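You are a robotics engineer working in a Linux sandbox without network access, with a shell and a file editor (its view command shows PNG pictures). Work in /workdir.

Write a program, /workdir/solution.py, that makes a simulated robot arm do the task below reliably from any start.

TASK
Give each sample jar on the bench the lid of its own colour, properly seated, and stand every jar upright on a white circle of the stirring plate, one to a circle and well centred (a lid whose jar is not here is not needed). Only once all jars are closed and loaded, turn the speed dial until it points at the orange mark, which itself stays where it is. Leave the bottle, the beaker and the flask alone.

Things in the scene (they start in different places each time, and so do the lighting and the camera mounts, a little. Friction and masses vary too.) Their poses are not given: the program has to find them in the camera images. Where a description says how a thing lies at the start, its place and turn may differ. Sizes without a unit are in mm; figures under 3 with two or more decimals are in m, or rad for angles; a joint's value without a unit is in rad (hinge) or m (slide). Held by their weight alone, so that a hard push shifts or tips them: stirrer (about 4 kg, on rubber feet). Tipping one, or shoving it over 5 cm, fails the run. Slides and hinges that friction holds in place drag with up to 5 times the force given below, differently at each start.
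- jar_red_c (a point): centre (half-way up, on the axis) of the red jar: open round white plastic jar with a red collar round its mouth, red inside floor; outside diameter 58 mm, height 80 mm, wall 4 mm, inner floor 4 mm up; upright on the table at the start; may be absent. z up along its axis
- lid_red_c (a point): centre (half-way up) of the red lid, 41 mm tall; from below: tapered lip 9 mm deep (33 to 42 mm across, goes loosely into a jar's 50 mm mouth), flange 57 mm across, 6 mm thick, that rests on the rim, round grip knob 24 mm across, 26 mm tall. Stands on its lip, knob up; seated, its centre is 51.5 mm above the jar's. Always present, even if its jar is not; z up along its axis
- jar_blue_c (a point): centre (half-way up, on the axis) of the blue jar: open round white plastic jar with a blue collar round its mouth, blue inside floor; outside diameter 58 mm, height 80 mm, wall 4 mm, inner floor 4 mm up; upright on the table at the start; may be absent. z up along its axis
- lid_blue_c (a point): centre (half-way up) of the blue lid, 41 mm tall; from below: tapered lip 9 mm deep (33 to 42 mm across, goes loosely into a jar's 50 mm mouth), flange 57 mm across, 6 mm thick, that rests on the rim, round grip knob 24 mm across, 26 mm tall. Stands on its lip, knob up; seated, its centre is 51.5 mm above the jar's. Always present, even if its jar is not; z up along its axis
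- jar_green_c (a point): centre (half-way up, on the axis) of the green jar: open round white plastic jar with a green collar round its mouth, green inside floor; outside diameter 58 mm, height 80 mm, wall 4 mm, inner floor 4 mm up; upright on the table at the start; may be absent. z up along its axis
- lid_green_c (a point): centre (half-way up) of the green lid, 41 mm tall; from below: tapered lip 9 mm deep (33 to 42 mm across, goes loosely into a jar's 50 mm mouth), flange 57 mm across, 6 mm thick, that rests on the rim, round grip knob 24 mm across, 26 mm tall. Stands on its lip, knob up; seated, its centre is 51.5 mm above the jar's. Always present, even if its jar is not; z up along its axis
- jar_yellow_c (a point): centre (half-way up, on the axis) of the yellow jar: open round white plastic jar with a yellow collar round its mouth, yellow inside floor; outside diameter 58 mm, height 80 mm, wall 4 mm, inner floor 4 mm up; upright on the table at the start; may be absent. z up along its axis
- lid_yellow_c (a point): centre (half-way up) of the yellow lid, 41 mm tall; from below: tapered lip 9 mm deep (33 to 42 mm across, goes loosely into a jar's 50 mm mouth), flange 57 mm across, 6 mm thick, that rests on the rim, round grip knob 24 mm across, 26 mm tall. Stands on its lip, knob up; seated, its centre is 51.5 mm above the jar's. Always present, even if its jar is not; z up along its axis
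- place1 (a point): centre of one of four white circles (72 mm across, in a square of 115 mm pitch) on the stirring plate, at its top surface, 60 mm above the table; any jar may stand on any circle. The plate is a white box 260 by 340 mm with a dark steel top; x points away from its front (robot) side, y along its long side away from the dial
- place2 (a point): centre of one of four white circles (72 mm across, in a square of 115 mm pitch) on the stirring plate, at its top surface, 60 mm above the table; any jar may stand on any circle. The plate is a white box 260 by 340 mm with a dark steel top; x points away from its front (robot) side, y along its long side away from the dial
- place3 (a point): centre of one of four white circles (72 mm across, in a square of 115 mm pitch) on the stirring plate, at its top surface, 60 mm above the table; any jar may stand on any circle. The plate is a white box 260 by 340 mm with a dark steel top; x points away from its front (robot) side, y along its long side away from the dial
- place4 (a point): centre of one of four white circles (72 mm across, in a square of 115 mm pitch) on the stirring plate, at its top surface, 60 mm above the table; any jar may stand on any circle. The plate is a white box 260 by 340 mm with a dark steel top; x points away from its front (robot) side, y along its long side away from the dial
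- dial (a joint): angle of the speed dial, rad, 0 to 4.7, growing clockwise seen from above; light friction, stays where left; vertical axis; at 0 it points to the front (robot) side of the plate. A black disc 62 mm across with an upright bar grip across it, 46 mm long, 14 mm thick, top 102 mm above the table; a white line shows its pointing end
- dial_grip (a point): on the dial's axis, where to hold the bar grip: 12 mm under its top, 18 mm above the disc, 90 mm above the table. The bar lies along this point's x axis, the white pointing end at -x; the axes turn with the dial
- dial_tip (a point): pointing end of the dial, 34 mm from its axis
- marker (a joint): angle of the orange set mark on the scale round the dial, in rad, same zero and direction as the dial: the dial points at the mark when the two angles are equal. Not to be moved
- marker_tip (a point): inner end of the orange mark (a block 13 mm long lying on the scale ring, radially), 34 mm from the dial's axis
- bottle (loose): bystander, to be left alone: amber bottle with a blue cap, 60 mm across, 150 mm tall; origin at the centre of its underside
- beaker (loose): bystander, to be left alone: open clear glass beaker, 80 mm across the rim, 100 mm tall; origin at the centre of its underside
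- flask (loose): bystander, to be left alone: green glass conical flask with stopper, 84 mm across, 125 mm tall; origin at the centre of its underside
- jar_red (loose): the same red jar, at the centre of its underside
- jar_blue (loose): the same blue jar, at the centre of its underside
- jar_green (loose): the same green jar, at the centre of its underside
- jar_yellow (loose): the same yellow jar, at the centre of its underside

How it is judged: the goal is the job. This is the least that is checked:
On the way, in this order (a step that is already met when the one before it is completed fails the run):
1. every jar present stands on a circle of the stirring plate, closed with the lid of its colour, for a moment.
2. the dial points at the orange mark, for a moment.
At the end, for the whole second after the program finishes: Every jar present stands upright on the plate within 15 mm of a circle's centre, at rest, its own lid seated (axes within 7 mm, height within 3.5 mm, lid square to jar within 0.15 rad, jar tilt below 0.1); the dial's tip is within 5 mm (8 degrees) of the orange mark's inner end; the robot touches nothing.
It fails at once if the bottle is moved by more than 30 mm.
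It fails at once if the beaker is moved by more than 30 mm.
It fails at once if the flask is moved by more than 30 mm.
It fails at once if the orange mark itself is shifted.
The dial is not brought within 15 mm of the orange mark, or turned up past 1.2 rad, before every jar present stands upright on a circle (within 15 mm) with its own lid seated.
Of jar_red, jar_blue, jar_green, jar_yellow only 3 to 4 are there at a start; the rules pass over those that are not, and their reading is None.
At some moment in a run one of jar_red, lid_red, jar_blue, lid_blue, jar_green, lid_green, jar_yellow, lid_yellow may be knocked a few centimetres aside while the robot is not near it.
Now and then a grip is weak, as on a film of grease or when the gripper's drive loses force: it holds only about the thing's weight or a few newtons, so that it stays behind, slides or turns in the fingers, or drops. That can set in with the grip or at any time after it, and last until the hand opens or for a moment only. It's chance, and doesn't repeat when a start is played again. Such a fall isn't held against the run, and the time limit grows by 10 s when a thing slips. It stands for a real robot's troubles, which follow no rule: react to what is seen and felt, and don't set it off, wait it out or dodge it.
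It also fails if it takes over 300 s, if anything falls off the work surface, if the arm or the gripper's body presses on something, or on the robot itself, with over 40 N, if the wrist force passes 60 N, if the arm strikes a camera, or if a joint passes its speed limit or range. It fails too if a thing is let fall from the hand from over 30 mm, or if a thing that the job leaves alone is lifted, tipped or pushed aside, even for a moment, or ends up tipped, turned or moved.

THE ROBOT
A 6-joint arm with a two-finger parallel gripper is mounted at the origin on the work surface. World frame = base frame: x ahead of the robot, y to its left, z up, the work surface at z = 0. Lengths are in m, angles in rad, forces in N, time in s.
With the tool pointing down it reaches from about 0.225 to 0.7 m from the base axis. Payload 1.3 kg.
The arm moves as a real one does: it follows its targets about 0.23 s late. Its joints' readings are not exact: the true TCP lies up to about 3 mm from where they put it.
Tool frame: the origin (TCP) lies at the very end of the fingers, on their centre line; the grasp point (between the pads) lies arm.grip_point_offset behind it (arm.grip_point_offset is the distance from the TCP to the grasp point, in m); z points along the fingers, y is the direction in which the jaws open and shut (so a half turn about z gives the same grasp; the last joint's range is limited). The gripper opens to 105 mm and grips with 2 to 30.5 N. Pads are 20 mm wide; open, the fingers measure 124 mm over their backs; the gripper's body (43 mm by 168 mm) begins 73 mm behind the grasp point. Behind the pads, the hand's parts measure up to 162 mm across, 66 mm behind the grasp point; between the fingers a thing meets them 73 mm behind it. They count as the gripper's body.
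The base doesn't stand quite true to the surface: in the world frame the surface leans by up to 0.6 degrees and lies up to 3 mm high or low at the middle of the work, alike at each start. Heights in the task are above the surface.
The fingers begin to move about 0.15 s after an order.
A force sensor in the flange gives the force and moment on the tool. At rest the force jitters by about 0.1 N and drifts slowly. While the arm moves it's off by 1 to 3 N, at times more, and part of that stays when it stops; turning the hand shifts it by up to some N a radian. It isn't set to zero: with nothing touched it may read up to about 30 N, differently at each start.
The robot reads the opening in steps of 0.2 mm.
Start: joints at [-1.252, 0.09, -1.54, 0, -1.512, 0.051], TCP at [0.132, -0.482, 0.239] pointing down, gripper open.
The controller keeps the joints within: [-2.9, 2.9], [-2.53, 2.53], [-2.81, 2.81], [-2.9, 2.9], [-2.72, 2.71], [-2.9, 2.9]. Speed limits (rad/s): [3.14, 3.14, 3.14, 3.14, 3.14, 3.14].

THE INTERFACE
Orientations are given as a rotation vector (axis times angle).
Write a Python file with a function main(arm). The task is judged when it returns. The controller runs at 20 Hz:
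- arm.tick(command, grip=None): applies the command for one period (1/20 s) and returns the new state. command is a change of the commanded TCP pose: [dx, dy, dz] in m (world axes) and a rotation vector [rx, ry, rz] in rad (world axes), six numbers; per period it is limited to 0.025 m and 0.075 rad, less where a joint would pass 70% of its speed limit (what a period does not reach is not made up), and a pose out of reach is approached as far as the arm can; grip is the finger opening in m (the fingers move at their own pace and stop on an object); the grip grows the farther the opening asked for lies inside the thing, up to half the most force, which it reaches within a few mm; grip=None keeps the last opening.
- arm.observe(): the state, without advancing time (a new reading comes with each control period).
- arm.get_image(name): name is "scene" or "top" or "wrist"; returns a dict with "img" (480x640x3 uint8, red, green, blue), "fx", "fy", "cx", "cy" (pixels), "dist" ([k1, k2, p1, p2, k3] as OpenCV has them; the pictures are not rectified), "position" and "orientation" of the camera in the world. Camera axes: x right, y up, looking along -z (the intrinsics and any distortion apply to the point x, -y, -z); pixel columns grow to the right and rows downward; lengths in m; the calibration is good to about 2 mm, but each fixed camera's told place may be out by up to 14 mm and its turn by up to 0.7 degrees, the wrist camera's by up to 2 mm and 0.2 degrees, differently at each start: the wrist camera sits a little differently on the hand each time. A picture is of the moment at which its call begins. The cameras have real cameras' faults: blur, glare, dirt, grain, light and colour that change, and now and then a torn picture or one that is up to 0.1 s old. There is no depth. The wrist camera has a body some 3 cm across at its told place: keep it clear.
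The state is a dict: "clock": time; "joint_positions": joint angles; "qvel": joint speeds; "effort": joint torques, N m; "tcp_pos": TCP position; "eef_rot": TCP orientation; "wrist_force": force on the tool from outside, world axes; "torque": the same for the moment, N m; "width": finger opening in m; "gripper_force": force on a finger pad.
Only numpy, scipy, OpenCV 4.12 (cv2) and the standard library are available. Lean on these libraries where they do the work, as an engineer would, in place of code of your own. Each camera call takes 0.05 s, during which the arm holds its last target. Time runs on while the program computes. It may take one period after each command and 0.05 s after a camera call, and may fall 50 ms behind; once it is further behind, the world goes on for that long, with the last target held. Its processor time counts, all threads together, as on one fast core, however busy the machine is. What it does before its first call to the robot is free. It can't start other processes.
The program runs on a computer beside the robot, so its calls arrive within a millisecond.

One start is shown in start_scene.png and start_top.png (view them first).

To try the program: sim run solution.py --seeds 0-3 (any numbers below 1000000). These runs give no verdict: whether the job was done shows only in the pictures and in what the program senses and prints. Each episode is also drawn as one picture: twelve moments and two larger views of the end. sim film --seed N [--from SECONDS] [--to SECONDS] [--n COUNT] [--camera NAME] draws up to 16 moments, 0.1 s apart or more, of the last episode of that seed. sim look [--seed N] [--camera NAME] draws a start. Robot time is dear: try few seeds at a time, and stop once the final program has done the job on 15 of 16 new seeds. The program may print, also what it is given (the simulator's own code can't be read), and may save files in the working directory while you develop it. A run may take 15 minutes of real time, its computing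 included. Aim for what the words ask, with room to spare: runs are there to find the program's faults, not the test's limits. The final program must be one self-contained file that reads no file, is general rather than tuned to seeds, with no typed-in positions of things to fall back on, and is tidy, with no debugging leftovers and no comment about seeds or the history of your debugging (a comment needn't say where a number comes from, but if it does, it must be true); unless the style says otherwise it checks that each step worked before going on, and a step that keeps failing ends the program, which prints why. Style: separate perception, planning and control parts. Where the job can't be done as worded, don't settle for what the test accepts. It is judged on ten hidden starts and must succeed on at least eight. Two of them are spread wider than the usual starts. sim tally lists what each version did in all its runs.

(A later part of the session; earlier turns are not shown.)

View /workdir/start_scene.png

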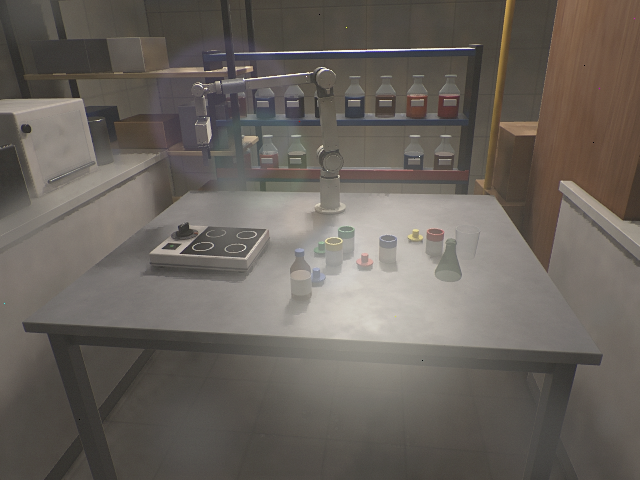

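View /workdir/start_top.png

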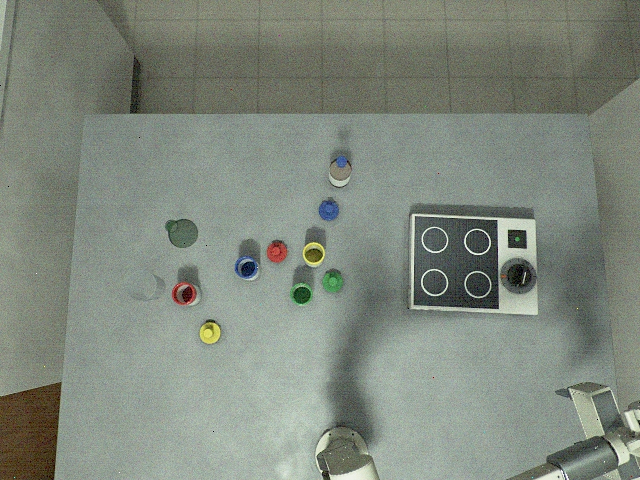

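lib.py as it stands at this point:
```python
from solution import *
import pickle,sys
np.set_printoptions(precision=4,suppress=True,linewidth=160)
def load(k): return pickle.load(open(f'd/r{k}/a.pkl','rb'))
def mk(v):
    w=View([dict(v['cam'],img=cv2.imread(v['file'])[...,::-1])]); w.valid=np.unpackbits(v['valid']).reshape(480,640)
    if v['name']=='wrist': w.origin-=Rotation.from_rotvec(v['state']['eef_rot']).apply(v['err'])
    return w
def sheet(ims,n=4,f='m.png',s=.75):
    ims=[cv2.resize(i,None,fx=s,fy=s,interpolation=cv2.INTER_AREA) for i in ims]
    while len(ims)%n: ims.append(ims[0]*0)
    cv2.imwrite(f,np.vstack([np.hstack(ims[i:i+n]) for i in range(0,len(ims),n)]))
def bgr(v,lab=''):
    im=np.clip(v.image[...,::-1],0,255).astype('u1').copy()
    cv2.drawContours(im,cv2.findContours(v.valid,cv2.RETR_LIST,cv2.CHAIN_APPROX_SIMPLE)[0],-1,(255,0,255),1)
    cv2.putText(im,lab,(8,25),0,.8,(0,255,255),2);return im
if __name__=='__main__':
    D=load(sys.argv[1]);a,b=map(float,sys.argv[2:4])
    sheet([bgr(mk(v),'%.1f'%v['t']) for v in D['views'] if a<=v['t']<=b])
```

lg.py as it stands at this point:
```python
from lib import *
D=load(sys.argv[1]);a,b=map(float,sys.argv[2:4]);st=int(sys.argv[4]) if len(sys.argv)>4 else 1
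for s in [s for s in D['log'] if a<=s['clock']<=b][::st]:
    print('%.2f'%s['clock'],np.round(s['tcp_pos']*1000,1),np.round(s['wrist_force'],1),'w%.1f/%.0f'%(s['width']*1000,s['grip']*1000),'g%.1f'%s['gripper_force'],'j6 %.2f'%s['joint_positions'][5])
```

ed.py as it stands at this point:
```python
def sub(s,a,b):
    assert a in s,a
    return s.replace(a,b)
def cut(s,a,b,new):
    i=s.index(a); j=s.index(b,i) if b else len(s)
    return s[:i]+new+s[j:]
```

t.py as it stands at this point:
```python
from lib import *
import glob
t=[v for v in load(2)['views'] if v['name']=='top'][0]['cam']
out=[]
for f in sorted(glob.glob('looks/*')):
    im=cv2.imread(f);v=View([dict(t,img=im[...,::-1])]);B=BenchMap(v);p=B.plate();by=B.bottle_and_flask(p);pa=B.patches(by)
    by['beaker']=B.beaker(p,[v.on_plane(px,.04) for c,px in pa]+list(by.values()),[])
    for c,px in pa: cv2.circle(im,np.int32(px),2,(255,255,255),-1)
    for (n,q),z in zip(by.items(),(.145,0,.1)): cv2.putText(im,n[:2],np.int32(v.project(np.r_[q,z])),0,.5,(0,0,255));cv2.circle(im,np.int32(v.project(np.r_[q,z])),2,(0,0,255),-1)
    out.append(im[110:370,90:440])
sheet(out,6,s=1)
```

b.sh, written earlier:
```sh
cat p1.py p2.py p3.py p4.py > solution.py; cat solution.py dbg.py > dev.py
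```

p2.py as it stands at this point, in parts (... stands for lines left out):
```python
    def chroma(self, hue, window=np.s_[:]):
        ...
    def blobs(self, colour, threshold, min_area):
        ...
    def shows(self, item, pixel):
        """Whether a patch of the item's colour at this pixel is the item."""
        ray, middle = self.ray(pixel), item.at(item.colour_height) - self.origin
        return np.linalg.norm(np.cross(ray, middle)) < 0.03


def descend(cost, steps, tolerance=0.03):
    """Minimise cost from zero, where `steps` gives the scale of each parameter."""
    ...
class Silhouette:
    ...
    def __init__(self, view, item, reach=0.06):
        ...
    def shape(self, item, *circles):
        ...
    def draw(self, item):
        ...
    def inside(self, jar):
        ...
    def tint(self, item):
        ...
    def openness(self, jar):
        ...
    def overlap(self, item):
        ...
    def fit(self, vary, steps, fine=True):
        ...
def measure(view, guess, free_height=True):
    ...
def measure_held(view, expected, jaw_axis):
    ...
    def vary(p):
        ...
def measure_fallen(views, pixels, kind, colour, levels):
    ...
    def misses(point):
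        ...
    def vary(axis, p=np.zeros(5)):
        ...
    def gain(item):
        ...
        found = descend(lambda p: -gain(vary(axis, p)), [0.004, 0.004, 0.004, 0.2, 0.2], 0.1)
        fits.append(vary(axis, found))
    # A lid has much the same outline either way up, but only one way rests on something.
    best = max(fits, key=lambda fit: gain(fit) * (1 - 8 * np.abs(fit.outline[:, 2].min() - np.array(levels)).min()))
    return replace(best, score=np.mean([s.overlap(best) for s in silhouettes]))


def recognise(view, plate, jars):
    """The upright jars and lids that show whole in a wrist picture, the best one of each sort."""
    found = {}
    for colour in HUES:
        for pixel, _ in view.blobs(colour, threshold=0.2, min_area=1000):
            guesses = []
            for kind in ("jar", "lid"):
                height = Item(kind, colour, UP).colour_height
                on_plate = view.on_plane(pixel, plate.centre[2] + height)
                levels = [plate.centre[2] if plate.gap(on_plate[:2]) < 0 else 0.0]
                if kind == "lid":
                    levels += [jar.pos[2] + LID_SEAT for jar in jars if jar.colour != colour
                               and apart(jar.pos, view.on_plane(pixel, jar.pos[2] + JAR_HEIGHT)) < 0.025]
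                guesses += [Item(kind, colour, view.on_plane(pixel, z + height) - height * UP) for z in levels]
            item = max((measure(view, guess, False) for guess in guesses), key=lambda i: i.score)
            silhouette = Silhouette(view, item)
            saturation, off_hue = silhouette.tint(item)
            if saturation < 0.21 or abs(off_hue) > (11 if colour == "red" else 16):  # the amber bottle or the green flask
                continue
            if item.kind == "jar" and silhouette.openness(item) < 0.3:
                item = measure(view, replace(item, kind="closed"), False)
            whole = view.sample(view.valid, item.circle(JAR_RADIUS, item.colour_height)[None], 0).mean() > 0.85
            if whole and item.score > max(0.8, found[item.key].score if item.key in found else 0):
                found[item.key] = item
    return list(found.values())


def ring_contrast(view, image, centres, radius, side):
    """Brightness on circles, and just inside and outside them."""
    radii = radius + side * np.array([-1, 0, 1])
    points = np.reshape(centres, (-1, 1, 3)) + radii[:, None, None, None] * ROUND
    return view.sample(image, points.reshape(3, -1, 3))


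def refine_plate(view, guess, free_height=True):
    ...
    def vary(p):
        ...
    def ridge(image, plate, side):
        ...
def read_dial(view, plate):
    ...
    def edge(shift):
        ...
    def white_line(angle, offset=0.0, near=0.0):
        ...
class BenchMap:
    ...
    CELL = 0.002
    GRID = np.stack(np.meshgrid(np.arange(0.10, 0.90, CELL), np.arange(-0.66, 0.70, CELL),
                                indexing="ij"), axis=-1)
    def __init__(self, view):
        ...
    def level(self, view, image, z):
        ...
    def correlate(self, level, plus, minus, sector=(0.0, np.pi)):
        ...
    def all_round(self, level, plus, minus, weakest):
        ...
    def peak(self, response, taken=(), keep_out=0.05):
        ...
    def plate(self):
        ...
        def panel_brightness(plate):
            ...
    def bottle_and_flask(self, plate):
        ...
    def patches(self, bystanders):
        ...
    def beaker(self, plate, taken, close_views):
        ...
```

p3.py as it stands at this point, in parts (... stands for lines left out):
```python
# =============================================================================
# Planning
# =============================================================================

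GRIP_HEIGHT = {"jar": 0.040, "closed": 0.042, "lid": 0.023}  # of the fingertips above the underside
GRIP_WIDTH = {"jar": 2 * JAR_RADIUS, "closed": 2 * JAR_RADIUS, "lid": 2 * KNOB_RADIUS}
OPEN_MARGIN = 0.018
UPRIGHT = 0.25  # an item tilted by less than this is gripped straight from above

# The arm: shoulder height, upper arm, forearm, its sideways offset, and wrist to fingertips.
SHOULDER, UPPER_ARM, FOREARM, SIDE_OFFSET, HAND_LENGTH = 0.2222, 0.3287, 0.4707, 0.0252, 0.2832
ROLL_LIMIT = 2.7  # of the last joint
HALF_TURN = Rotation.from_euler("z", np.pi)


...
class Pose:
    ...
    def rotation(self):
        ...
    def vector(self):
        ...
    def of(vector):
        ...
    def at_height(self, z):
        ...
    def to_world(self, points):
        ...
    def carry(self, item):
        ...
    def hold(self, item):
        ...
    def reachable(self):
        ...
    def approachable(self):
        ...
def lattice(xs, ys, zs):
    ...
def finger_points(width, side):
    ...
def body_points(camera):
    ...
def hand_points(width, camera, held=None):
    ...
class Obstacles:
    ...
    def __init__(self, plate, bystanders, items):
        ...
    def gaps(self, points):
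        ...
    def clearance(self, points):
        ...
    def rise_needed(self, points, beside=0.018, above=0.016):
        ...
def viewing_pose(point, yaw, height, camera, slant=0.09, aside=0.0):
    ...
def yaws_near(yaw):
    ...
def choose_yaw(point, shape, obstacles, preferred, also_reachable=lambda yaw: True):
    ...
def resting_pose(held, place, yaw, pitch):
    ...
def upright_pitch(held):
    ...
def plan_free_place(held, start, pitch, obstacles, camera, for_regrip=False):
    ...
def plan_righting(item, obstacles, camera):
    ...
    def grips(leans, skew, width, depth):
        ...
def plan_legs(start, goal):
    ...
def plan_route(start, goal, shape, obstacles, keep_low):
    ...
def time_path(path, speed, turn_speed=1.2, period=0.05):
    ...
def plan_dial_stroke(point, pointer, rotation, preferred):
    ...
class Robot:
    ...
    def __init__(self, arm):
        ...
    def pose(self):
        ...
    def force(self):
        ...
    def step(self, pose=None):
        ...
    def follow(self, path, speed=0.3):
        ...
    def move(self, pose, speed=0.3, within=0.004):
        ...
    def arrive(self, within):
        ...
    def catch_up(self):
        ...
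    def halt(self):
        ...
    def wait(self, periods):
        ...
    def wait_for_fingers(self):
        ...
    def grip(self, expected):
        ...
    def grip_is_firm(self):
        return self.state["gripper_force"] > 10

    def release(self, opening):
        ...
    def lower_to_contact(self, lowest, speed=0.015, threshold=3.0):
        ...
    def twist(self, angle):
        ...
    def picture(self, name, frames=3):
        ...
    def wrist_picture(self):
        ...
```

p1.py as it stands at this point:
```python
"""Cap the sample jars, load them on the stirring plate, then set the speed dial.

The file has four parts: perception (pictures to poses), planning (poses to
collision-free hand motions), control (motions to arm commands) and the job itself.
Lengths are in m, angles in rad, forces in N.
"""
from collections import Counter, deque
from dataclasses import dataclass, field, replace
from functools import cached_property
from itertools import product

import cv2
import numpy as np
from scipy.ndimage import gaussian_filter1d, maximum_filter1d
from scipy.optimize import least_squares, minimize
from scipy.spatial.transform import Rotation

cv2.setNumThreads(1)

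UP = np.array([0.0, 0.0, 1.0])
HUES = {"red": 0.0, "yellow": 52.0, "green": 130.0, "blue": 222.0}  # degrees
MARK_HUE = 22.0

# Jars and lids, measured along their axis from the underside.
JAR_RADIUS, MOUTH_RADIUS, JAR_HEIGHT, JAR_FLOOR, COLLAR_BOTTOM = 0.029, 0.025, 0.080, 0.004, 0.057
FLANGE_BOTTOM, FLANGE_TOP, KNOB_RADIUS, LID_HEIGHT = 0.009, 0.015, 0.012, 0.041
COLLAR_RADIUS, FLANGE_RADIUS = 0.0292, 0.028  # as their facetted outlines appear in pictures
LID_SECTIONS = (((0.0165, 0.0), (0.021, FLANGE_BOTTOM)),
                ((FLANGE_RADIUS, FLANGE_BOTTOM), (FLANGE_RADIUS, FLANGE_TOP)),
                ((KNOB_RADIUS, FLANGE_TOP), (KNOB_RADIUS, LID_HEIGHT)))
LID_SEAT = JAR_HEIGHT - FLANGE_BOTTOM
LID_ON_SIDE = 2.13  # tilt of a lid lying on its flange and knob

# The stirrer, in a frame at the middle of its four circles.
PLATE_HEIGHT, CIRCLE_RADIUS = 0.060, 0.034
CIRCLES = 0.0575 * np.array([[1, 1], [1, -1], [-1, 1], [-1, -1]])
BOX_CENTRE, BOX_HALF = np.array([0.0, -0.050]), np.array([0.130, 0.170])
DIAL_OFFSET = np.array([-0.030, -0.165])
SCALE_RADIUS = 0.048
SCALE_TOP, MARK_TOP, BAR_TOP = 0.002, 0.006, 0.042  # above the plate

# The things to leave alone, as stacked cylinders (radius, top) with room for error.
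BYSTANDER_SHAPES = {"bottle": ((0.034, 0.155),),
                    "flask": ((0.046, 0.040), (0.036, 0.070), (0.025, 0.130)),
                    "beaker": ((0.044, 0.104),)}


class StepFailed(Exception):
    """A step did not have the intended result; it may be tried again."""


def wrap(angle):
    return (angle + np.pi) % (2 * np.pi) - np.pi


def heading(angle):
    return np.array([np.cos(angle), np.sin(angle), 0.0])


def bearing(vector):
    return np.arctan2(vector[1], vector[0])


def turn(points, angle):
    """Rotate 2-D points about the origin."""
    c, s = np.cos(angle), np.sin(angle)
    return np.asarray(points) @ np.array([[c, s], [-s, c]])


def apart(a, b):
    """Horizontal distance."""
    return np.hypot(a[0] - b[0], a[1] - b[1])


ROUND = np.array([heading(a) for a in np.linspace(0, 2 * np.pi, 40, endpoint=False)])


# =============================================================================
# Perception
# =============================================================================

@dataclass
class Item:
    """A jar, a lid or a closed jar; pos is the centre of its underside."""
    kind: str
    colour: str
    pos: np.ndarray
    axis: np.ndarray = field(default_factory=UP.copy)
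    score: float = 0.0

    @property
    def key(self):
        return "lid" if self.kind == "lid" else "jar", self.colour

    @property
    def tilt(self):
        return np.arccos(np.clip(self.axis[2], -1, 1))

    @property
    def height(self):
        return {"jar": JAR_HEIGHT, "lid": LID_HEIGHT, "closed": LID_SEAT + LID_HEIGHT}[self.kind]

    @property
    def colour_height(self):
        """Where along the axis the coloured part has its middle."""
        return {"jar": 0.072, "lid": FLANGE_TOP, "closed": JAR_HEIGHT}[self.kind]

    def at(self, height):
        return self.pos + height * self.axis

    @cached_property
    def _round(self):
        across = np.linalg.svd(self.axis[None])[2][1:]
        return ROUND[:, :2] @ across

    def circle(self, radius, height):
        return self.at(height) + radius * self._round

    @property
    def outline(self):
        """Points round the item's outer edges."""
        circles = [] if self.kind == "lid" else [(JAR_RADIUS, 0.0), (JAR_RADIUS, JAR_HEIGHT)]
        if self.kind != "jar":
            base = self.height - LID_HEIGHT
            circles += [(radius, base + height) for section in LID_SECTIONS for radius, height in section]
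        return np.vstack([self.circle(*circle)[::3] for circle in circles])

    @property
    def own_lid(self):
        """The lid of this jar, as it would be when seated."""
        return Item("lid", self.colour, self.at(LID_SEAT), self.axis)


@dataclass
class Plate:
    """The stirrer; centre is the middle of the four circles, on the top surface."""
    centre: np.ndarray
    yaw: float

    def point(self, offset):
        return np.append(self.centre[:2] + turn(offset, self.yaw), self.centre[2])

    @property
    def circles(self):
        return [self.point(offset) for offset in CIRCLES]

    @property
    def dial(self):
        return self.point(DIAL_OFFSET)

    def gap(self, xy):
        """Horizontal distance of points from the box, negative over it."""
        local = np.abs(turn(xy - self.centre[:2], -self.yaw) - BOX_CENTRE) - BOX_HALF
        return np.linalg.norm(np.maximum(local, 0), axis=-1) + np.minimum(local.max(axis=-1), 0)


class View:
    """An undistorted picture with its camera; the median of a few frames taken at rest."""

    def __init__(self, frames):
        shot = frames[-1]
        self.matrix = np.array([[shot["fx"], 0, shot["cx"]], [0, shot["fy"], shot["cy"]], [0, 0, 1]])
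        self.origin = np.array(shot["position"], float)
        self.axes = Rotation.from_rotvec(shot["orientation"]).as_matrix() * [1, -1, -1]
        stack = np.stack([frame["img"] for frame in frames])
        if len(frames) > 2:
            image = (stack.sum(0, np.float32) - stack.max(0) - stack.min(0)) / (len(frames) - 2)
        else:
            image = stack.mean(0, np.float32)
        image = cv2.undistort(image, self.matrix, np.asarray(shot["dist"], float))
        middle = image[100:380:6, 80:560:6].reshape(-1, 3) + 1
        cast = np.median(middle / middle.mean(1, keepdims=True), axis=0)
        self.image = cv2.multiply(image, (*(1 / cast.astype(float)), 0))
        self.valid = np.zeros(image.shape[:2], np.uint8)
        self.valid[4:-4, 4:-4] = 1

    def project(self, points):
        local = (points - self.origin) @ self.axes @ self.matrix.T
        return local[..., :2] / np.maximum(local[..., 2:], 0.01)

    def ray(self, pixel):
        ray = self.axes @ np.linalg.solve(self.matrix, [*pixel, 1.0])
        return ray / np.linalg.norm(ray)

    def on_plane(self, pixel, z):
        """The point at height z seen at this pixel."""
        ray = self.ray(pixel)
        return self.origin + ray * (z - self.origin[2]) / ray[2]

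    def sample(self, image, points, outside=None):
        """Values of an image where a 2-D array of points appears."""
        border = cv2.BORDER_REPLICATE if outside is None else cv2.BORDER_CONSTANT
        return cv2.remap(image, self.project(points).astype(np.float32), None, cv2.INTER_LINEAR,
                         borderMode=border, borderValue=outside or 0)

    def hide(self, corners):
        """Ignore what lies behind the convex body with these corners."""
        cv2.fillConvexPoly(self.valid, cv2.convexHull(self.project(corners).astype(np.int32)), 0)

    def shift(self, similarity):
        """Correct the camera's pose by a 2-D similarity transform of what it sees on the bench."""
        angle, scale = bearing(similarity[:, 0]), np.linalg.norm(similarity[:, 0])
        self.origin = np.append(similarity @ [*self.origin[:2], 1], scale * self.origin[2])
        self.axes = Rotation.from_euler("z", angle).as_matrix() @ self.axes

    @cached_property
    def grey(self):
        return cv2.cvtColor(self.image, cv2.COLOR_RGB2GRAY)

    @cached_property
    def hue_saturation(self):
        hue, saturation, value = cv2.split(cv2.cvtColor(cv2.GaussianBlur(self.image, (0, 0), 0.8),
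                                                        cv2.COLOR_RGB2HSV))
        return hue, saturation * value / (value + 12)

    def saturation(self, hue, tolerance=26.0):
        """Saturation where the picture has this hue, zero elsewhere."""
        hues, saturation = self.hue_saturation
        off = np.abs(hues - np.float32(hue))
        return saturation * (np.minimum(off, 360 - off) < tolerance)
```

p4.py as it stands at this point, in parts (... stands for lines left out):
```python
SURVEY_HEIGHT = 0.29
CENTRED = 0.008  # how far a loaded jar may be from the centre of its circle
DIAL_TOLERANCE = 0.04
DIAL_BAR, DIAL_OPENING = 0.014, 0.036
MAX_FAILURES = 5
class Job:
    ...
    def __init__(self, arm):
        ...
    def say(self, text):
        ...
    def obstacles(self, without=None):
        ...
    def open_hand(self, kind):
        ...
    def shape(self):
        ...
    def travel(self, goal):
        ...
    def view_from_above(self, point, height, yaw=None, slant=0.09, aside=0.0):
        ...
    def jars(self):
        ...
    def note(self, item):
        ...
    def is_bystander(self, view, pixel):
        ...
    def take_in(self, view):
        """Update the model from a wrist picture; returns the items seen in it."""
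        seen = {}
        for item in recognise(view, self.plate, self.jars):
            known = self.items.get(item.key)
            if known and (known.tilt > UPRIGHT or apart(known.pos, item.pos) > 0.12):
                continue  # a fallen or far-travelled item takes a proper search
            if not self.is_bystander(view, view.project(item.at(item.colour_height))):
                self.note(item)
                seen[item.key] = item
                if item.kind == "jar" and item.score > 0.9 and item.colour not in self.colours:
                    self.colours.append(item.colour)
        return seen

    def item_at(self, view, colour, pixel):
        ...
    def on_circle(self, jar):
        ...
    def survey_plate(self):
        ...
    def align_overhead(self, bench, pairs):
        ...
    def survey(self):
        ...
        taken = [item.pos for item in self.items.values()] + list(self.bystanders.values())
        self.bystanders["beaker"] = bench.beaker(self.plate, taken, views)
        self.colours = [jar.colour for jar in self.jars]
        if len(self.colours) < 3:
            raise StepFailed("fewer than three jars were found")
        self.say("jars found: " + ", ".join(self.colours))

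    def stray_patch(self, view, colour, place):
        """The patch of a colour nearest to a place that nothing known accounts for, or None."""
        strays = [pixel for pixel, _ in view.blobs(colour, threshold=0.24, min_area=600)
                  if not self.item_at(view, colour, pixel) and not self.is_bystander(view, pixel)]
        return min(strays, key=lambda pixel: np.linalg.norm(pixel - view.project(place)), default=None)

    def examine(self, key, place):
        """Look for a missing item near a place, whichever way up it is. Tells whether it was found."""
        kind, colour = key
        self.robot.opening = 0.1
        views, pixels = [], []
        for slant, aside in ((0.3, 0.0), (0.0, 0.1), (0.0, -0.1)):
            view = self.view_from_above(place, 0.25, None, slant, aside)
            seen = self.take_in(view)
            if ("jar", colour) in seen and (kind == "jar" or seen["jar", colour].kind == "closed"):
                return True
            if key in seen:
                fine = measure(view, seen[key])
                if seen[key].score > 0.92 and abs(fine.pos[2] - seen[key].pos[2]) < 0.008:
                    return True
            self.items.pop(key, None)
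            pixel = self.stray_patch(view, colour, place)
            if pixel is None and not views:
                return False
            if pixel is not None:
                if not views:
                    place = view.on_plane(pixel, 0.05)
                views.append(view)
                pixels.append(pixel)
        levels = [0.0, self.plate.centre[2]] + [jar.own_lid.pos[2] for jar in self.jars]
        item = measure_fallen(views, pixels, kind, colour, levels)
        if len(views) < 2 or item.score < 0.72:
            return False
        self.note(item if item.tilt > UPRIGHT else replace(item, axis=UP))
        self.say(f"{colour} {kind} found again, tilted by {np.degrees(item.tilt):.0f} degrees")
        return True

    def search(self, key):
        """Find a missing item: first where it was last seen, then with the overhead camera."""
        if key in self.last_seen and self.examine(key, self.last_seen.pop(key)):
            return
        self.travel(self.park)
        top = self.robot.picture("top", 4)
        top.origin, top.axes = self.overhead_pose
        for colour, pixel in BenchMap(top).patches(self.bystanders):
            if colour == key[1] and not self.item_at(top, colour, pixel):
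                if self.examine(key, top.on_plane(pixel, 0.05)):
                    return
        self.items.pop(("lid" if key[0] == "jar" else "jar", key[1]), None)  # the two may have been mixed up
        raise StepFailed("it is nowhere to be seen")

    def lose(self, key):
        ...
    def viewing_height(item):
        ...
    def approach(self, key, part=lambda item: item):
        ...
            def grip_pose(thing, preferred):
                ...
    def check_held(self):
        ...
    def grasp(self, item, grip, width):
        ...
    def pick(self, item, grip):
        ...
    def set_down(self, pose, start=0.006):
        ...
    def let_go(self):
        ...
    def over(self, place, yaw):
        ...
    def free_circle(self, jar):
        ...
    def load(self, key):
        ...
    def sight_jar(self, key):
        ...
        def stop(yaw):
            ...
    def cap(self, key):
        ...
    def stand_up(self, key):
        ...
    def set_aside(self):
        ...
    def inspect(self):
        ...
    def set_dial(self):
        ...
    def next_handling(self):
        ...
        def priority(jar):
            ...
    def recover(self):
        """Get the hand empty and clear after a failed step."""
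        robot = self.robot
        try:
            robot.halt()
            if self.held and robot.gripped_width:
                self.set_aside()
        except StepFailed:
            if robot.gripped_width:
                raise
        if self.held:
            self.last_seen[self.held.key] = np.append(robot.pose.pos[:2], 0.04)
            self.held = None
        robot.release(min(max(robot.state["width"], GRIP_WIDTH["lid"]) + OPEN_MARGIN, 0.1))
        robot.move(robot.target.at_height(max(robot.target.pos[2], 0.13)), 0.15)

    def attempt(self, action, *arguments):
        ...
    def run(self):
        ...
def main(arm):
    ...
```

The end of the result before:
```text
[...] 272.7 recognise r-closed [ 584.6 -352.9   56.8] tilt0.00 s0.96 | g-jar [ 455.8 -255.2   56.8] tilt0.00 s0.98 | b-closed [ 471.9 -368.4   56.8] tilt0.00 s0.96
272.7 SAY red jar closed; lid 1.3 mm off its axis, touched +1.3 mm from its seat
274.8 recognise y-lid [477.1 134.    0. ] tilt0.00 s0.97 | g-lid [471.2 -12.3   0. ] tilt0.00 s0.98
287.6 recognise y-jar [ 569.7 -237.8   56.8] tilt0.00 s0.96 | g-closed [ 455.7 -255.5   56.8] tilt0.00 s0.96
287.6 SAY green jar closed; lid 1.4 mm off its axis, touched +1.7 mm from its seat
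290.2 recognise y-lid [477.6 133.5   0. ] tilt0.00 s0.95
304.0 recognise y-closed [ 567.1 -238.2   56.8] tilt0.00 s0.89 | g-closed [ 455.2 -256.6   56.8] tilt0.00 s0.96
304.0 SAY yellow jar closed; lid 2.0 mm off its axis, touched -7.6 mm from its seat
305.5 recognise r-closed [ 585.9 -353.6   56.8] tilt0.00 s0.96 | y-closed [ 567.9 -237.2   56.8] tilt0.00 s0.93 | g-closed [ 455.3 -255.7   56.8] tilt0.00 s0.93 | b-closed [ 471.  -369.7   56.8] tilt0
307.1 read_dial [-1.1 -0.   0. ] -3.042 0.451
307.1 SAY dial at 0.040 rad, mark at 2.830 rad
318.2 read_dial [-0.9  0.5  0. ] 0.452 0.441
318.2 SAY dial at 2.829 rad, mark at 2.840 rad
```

```bash
cd /workdir; python3 lib.py 9 119 139; python3 lg.py 9 298 303 4
```

View /workdir/m.png

```text
298.03 [ 531.1 -164.2  186.6] [11.4  8.7 -6. ] w23.6/4 g12.4 j6 1.07
298.23 [ 533.4 -169.2  184.2] [11.  10.4 -6. ] w23.6/4 g12.4 j6 1.07
298.43 [ 546.7 -193.7  179.1] [11.6 10.2 -6.3] w23.6/4 g12.4 j6 1.03
298.63 [ 561.8 -224.   177.3] [11.7  8.4 -5.7] w23.6/4 g12.4 j6 0.99
298.83 [ 567.5 -236.5  177.1] [11.6  9.6 -5.5] w23.6/4 g12.4 j6 0.97
299.03 [ 568.7 -238.6  177.7] [11.5  9.3 -6.1] w23.6/4 g12.4 j6 0.97
299.23 [ 568.8 -239.   177.5] [10.9  9.3 -6.1] w23.6/4 g12.4 j6 0.97
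299.43 [ 570.4 -239.8  175.8] [11.8  9.7 -5.2] w23.6/4 g12.4 j6 0.97
299.63 [ 569.5 -239.5  167. ] [11.4  9.4 -5.6] w23.6/4 g12.4 j6 0.97
299.83 [ 569.  -239.4  162.8] [11.6  9.6 -5.7] w23.6/4 g12.4 j6 0.97
300.03 [ 569.  -239.3  162.1] [11.1  9.4 -4.9] w23.6/4 g12.4 j6 0.97
300.23 [ 569.  -239.3  160.4] [11.9  8.8 -5. ] w23.6/4 g12.4 j6 0.97
300.43 [ 568.9 -239.3  157.5] [11.2  8.2 -6.1] w23.6/4 g12.4 j6 0.97
300.63 [ 568.9 -239.3  154.5] [12.1  9.1 -5.8] w23.6/4 g12.4 j6 0.97
300.83 [ 569.1 -239.4  152.1] [11.3  9.  -3.1] w23.6/4 g12.4 j6 0.97
301.03 [ 569.3 -239.4  149.3] [11.5  9.1 -3.2] w23.6/4 g12.4 j6 0.97
301.23 [ 569.2 -239.3  145.9] [12.   9.4 -3.8] w23.6/4 g12.4 j6 0.97
301.43 [ 569.  -239.3  143.4] [12.   9.3 -3.6] w23.6/4 g12.4 j6 0.97
301.63 [ 569.  -239.3  142.9] [11.7  9.4 -3.7] w23.6/42 g12.4 j6 0.97
301.83 [ 569.  -239.3  142.7] [11.9  9.1 -3.8] w40.9/42 g0.8 j6 0.97
302.03 [ 569.  -239.3  142.7] [12.   9.  -3.7] w41.6/42 g0.8 j6 0.97
302.23 [ 569.  -239.3  142.6] [12.   9.1 -3.7] w41.6/42 g0.8 j6 0.97
302.43 [ 566.4 -238.3  144.5] [12.   8.5 -5.6] w41.6/42 g0.0 j6 0.97
302.63 [ 568.2 -239.   164.2] [11.8  8.6 -6.2] w41.6/42 g0.0 j6 0.97
302.83 [ 569.1 -239.3  178.9] [11.6  9.1 -5. ] w41.6/42 g0.0 j6 0.97
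```

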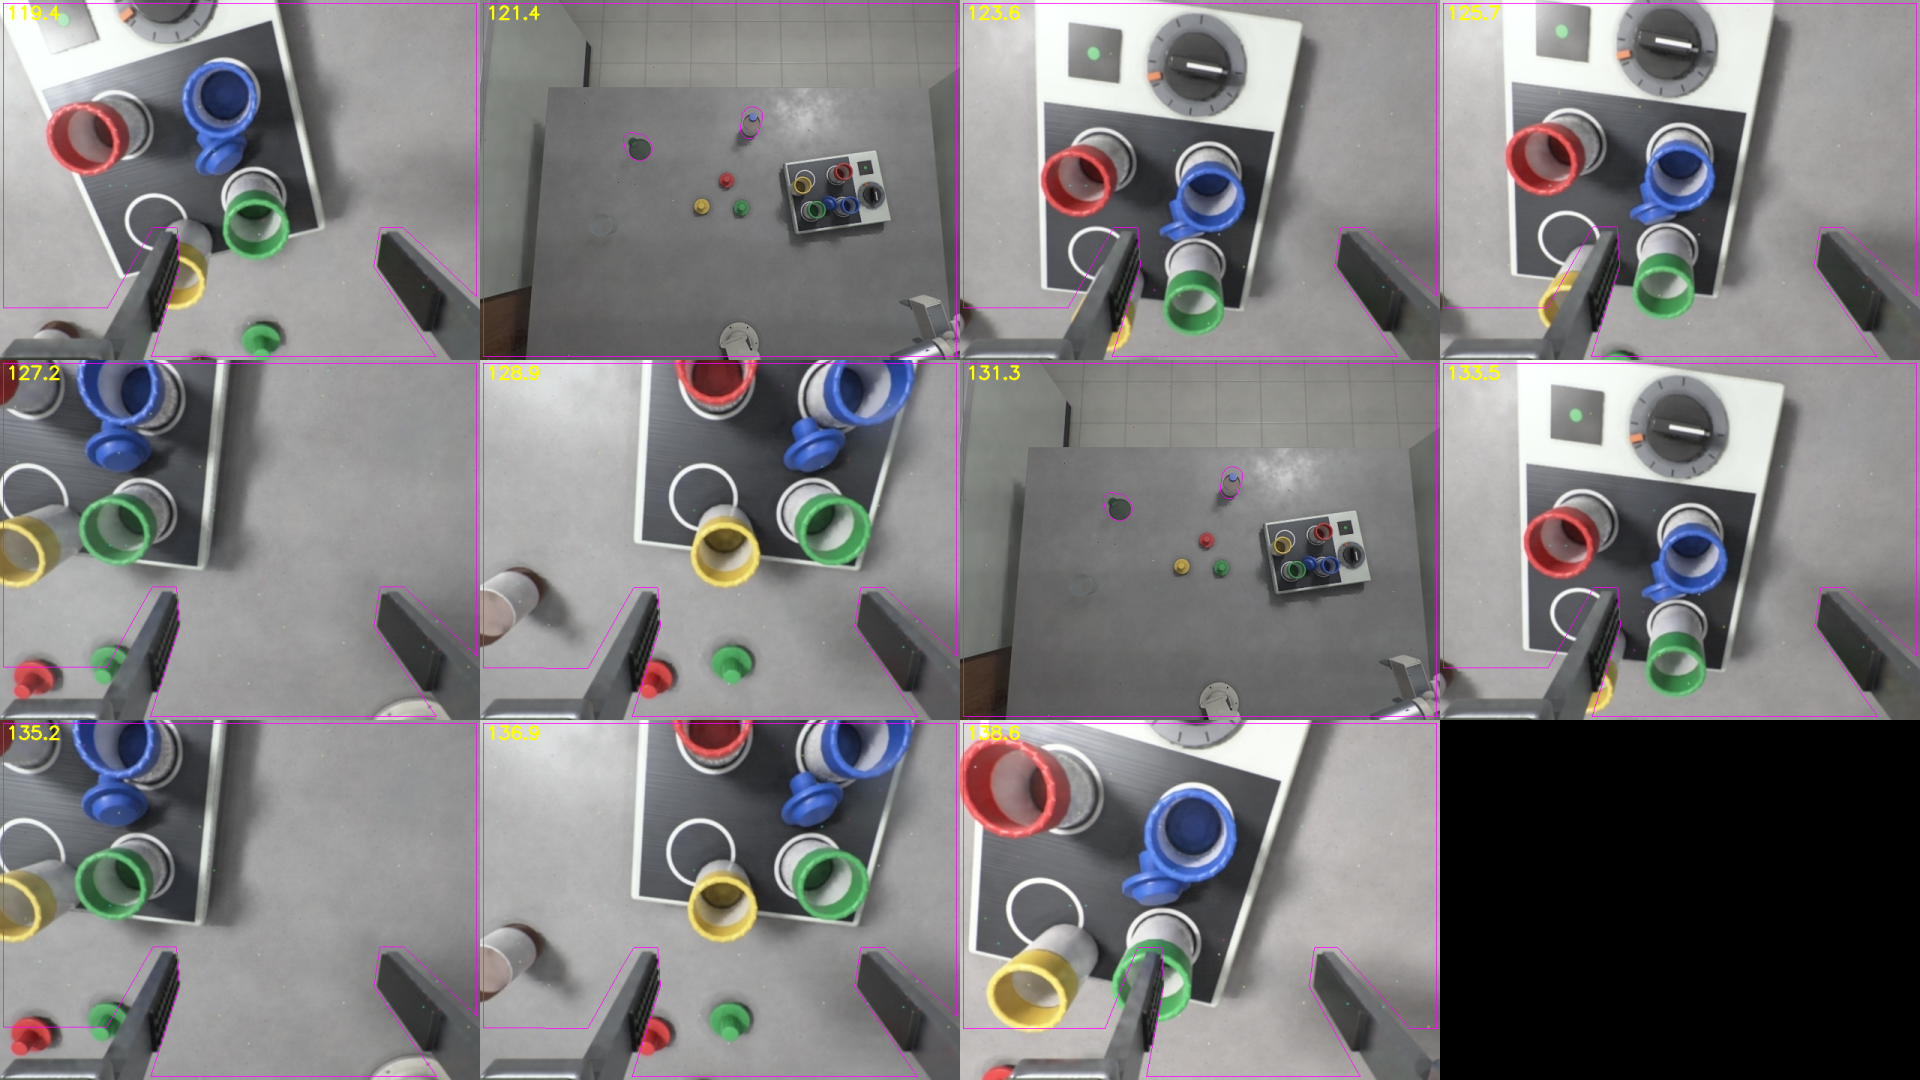

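```bash
cd /workdir; python3 - <<'E'
from ed import *
s=open('p2.py').read()
s=cut(s,"def recognise","def ring_contrast",'''def identify(view, guesses):
    """The best fitting of some upright guesses; None if it is a poor fit, cut off, or wrongly tinted."""
    item = max((measure(view, guess, free_height=False) for guess in guesses), key=lambda i: i.score)
    silhouette = Silhouette(view, item)
    saturation, off_hue = silhouette.tint(item)
    if saturation < 0.21 or abs(off_hue) > (11 if item.colour == "red" else 16):  # flask glass, amber glass
        return None
    if item.kind == "jar" and silhouette.openness(item) < 0.3:
        item = measure(view, replace(item, kind="closed"), free_height=False)
    return item if item.score > 0.78 and view.shows_whole(item) else None


def recognise(view, plate, known):
    """The upright jars and lids that show whole in a wrist picture, the best one of each sort."""
    found = []
    for colour in HUES:
        jars = [jar for jar in known if jar.kind != "lid" and jar.colour != colour]
        for pixel, _ in view.blobs(colour, threshold=0.2, min_area=1000):
            guesses = []
            for kind in ("jar", "lid"):
                height = Item(kind, colour, UP).colour_height
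                on_plate = view.on_plane(pixel, plate.centre[2] + height)
                levels = [plate.centre[2] if plate.gap(on_plate[:2]) < 0 else 0.0]
                if kind == "lid":
                    levels += [jar.pos[2] + LID_SEAT for jar in jars
                               if apart(jar.pos, view.on_plane(pixel, jar.pos[2] + JAR_HEIGHT)) < 0.025]
                guesses += [Item(kind, colour, view.on_plane(pixel, z + height) - height * UP) for z in levels]
            found.append(identify(view, guesses))
    # A patch can run into a neighbour's of the same colour; then the item's last place leads to it.
    keys = {item.key for item in found if item}
    for item in known:
        if item.key not in keys and item.tilt < UPRIGHT and view.shows_whole(item):
            found.append(identify(view, [replace(item, kind=item.key[0])]))
    return list({item.key: item for item in sorted(filter(None, found), key=lambda i: i.score)}.values())


''')
s=sub(s,'''        return np.linalg.norm(np.cross(ray, middle)) < 0.03
''','''        return np.linalg.norm(np.cross(ray, middle)) < 0.03

    def shows_whole(self, item):
        return self.sample(self.valid, item.circle(JAR_RADIUS, item.colour_height)[None], 0).mean() > 0.85
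''')
open('p2.py','w').write(s)
s=open('p3.py').read()
u="UPRIGHT = 0.25  # an item tilted by less than this is gripped straight from above\n"
s=sub(s,u,"");s=sub(s,'["gripper_force"] > 10','["gripper_force"] > 13')
open('p3.py','w').write(s)
s=open('p1.py').read()
s=sub(s,"LID_ON_SIDE =","UPRIGHT = 0.25  # an item tilted by less than this counts as standing\nLID_ON_SIDE =")
open('p1.py','w').write(s)
s=open('p4.py').read()
s=sub(s,"recognise(view, self.plate, self.jars)","recognise(view, self.plate, list(self.items.values()))")
s=sub(s,"((0.3, 0.0), (0.0, 0.1), (0.0, -0.1))","((0.08, 0.0), (0.27, 0.09), (0.27, -0.09))")
s=cut(s,"    def stray_patch","    def examine",'''    def stray_patch(self, view, colour, place):
        """Blind the picture to all known items; the patch of a colour that is left nearest to a place."""
        for item in self.items.values():
            middle = item.at(item.height / 2)
            view.hide(middle + (item.outline - middle) * (1.15 if item.colour == colour else 1.0))
        strays = [pixel for pixel, _ in view.blobs(colour, threshold=0.24, min_area=400)
                  if not self.is_bystander(view, pixel)]
        return min(strays, key=lambda pixel: np.linalg.norm(pixel - view.project(place)), default=None)

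''')
s=sub(s,'''        self.items.pop(("lid" if key[0] == "jar" else "jar", key[1]), None)  # the two may have been mixed up
        raise StepFailed("it is nowhere to be seen")
''','''        # Its patch may be one with that of the colour's other item, or the two may have been mixed up.
        for other in [item for item in self.items.values() if item.colour == key[1]]:
            if self.examine(key, other.at(other.colour_height)):
                return
            self.items.pop(other.key, None)
        raise StepFailed("it is nowhere to be seen")
''')
s=sub(s,"self.last_seen[self.held.key] = np.append(robot.pose.pos[:2], 0.04)","self.last_seen[self.held.key] = np.append(robot.pose.pos[:2], 0.06)")
s=sub(s,"place = view.on_plane(pixel, 0.05)","place = view.on_plane(pixel, 0.06)")
open('p4.py','w').write(s)
E
sh b.sh; cat > t.py <<'E'
from lib import *
D=load(9);plate=Plate(*D['plate'])
kn=[Item('jar',c,np.array(p)/1000) for c,p in dict(blue=[471.6,-369.3,56.8],green=[456.2,-255.3,56.8],red=[585.4,-353.4,56.8],yellow=[538.5,-211,56.8]).items()]
vs=[];px=[]
for v in D['views']:
    if v['name']=='wrist' and 119<v['t']<139:
        w=mk(v);print(v['t'],[(i.colour,i.kind,np.round(i.pos*1000),round(i.score,2)) for i in recognise(w,plate,kn) if i.colour=='blue'])
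        for item in kn:
            middle = item.at(item.height / 2); w.hide(middle + (item.outline - middle) * (1.15 if item.colour == 'blue' else 1.0))
        b=w.blobs('blue',.24,400);print(b)
        if b: vs.append(w);px.append(b[0][0])
for idx in([0,3,4],[1,3,4],[0,1,3]):
    print(measure_fallen([vs[i] for i in idx],[px[i] for i in idx],'lid','blue',[0,.057,.128]))
E
python3 t.py
```

```text
119.4167 []
[(array([293.5   , 203.7667]), 39.950538635253906)]
123.6167 [('blue', 'jar', array([ 472., -367.,   57.]), 0.78)]
[(array([288.9471, 293.3807]), 30.190954208374023)]
125.6667 []
[(array([280.2809, 272.7712]), 32.12056350708008)]
127.1667 [('blue', 'lid', array([ 488., -318.,   57.]), 0.8)]
[(array([157.5, 119. ]), 45.047298431396484)]
128.8667 [('blue', 'lid', array([ 481., -319.,   57.]), 0.78)]
[(array([444.9609, 117.9087]), 45.69484329223633)]
133.525 [('blue', 'jar', array([ 472., -367.,   57.]), 0.78)]
[(array([291.9574, 294.9155]), 30.503047943115234)]
135.175 [('blue', 'lid', array([ 487., -319.,   57.]), 0.78)]
[(array([153. , 111.5]), 45.46712112426758)]
136.875 [('blue', 'lid', array([ 481., -318.,   57.]), 0.8)]
[(array([442.4535, 110.8285]), 46.131004333496094)]
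138.6417 []
[(array([258.6141, 216.574 ]), 44.62114715576172)]
Item(kind='lid', colour='blue', pos=array([ 0.4761, -0.3064,  0.0904]), axis=array([ 0.4408, -0.6709, -0.5963]), score=np.float64(0.95148899157842))
Item(kind='lid', colour='blue', pos=array([ 0.4767, -0.3061,  0.0897]), axis=array([ 0.432 , -0.6808, -0.5916]), score=np.float64(0.8997308015823364))
Item(kind='lid', colour='blue', pos=array([ 0.4771, -0.3059,  0.0875]), axis=array([ 0.4561, -0.6697, -0.5861]), score=np.float64(0.9123988747596741))
```

```bash
cd /workdir; python3 - <<'E'
from ed import *
s=open('p2.py').read()
s=sub(s,"def identify(view, guesses):","def identify(view, guesses, min_score):")
s=sub(s,"item.score > 0.78 and","item.score > min_score and")
s=sub(s,"found.append(identify(view, guesses))","found.append(identify(view, guesses, 0.8))")
s=sub(s,"""            found.append(identify(view, [replace(item, kind=item.key[0])]))
""","""            again = identify(view, [replace(item, kind=item.key[0])], 0.68)
            if again and (again.score > 0.8 or apart(again.pos, item.pos) < 0.004):
                found.append(again)
""")
open('p2.py','w').write(s)
E
sh b.sh; time sim run dev.py --seeds 100-103
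```

```text
seed 100: ran (150.74 s, 1.24 s of it while the program computed)
  peaks (forces smoothed over 0.04 s; joint_speed as a share of its limit): {'wrist_N': 7.63, 'joint_speed': 0.49}
  printed:
      20.5 s  jars found: green, yellow, blue
      36.7 s  yellow jar loaded, 0.9 mm off centre
      52.7 s  green jar loaded, 1.0 mm off centre
      69.6 s  blue jar loaded, 1.1 mm off centre
      87.9 s  yellow jar closed; lid 0.6 mm off its axis, touched +1.9 mm from its seat
     105.9 s  green jar closed; lid 1.0 mm off its axis, touched +0.6 mm from its seat
     112.4 s  cap blue jar: the grip is weak
     133.1 s  blue jar closed; lid 1.0 mm off its axis, touched +0.9 mm from its seat
     136.7 s  dial at 0.283 rad, mark at 1.726 rad
     146.4 s  dial at 1.728 rad, mark at 1.726 rad
     148.7 s  done: all jars are closed and loaded, and the dial is at the mark
    run 10 cam [-3.0037 -0.9172  0.    ] by {'bottle': array([ 0.7648, -0.0298]), 'flask': array([0.6452, 0.3601]), 'beaker': array([0.396, 0.518])}
seed 101: ran (157.91 s, 1.31 s of it while the program computed)
  peaks (forces smoothed over 0.04 s; joint_speed as a share of its limit): {'wrist_N': 6.0, 'joint_speed': 0.52}
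  printed:
      13.6 s  jars found: blue, green, yellow
      31.3 s  blue jar loaded, 1.3 mm off centre
      48.9 s  yellow jar loaded, 1.8 mm off centre
      63.4 s  blue jar loaded, 1.0 mm off centre
      81.2 s  green jar loaded, 2.1 mm off centre
      87.5 s     [grip 4.0 N at [511. 296.  24.]]
      88.2 s  cap blue jar: the grip is weak
     107.7 s  blue jar closed; lid 1.5 mm off its axis, touched -0.2 mm from its seat
     123.7 s  green jar closed; lid 1.3 mm off its axis, touched -1.9 mm from its seat
     139.4 s  yellow jar closed; lid 1.6 mm off its axis, touched +0.9 mm from its seat
     143.4 s  dial at -0.000 rad, mark at 2.566 rad
     153.8 s  dial at 2.566 rad, mark at 2.569 rad
     155.9 s  done: all jars are closed and loaded, and the dial is at the mark
    run 11 cam [-2.8582 -0.8246  0.    ] by {'bottle': array([ 0.7731, -0.0359]), 'flask': array([0.5914, 0.4137]), 'beaker': array([0.402, 0.524])}
seed 102: ran (152.22 s, 1.17 s of it while the program computed)
  peaks (forces smoothed over 0.04 s; joint_speed as a share of its limit): {'wrist_N': 7.81, 'joint_speed': 0.56}
  printed:
      15.2 s  jars found: yellow, green, blue
      30.0 s  blue jar loaded, 0.5 mm off centre
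      45.3 s  yellow jar loaded, 0.8 mm off centre
      60.1 s  green jar loaded, 0.6 mm off centre
      66.4 s     [grip 6.4 N at [342. 373.  23.]]
      67.1 s  cap blue jar: the grip is weak
      77.6 s     [grip 7.1 N at [341. 371.  38.]]
      84.9 s     [grip 15.3 N at [ 513. -277.  146.]]
      87.6 s  blue jar closed; lid 0.9 mm off its axis, touched -3.7 mm from its seat
     103.3 s  green jar closed; lid 0.9 mm off its axis, touched +1.9 mm from its seat
     119.6 s  yellow jar closed; lid 1.5 mm off its axis, touched -0.1 mm from its seat
     135.3 s  green jar closed; lid 0.6 mm off its axis, touched -1.3 mm from its seat
     138.8 s  dial at 0.501 rad, mark at 2.186 rad
     148.4 s  dial at 2.188 rad, mark at 2.199 rad
     150.2 s  done: all jars are closed and loaded, and the dial is at the mark
    run 12 cam [-1.051  -0.8884  0.    ] by {'bottle': array([ 0.771 , -0.0716]), 'flask': array([0.6465, 0.4399]), 'beaker': array([0.454, 0.506])}
seed 103: ran (171.39 s, 1.34 s of it while the program computed)
  peaks (forces smoothed over 0.04 s; joint_speed as a share of its limit): {'wrist_N': 6.89, 'joint_speed': 0.57}
  printed:
      18.0 s  jars found: blue, red, yellow, green
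      36.2 s  blue jar loaded, 1.4 mm off centre
      55.0 s  red jar loaded, 1.7 mm off centre
      72.8 s  yellow jar loaded, 1.4 mm off centre
      88.8 s  green jar loaded, 1.2 mm off centre
     104.7 s  red jar closed; lid 1.3 mm off its axis, touched +1.6 mm from its seat
     121.2 s  blue jar closed; lid 1.3 mm off its axis, touched +1.0 mm from its seat
     137.9 s  yellow jar closed; lid 1.2 mm off its axis, touched +1.8 mm from its seat
     152.5 s  green jar closed; lid 1.7 mm off its axis, touched +1.6 mm from its seat
     156.2 s  dial at 0.023 rad, mark at 2.919 rad
     167.1 s  dial at 2.910 rad, mark at 2.922 rad
     169.3 s  done: all jars are closed and loaded, and the dial is at the mark
    run 13 cam [-3.0132  0.1688  0.    ] by {'bottle': array([ 0.7647, -0.0697]), 'flask': array([0.6077, 0.4577]), 'beaker': array([0.434, 0.502])}
seed 100 drawn, picture: /workdir/pics/film_15_100.png
seed 101 drawn, picture: /workdir/pics/film_15_101.png
seed 102 drawn, picture: /workdir/pics/film_15_102.png
seed 103 drawn, picture: /workdir/pics/film_15_103.png
4 run

real	2m46.321s
user	0m0.030s
sys	0m0.000s
```

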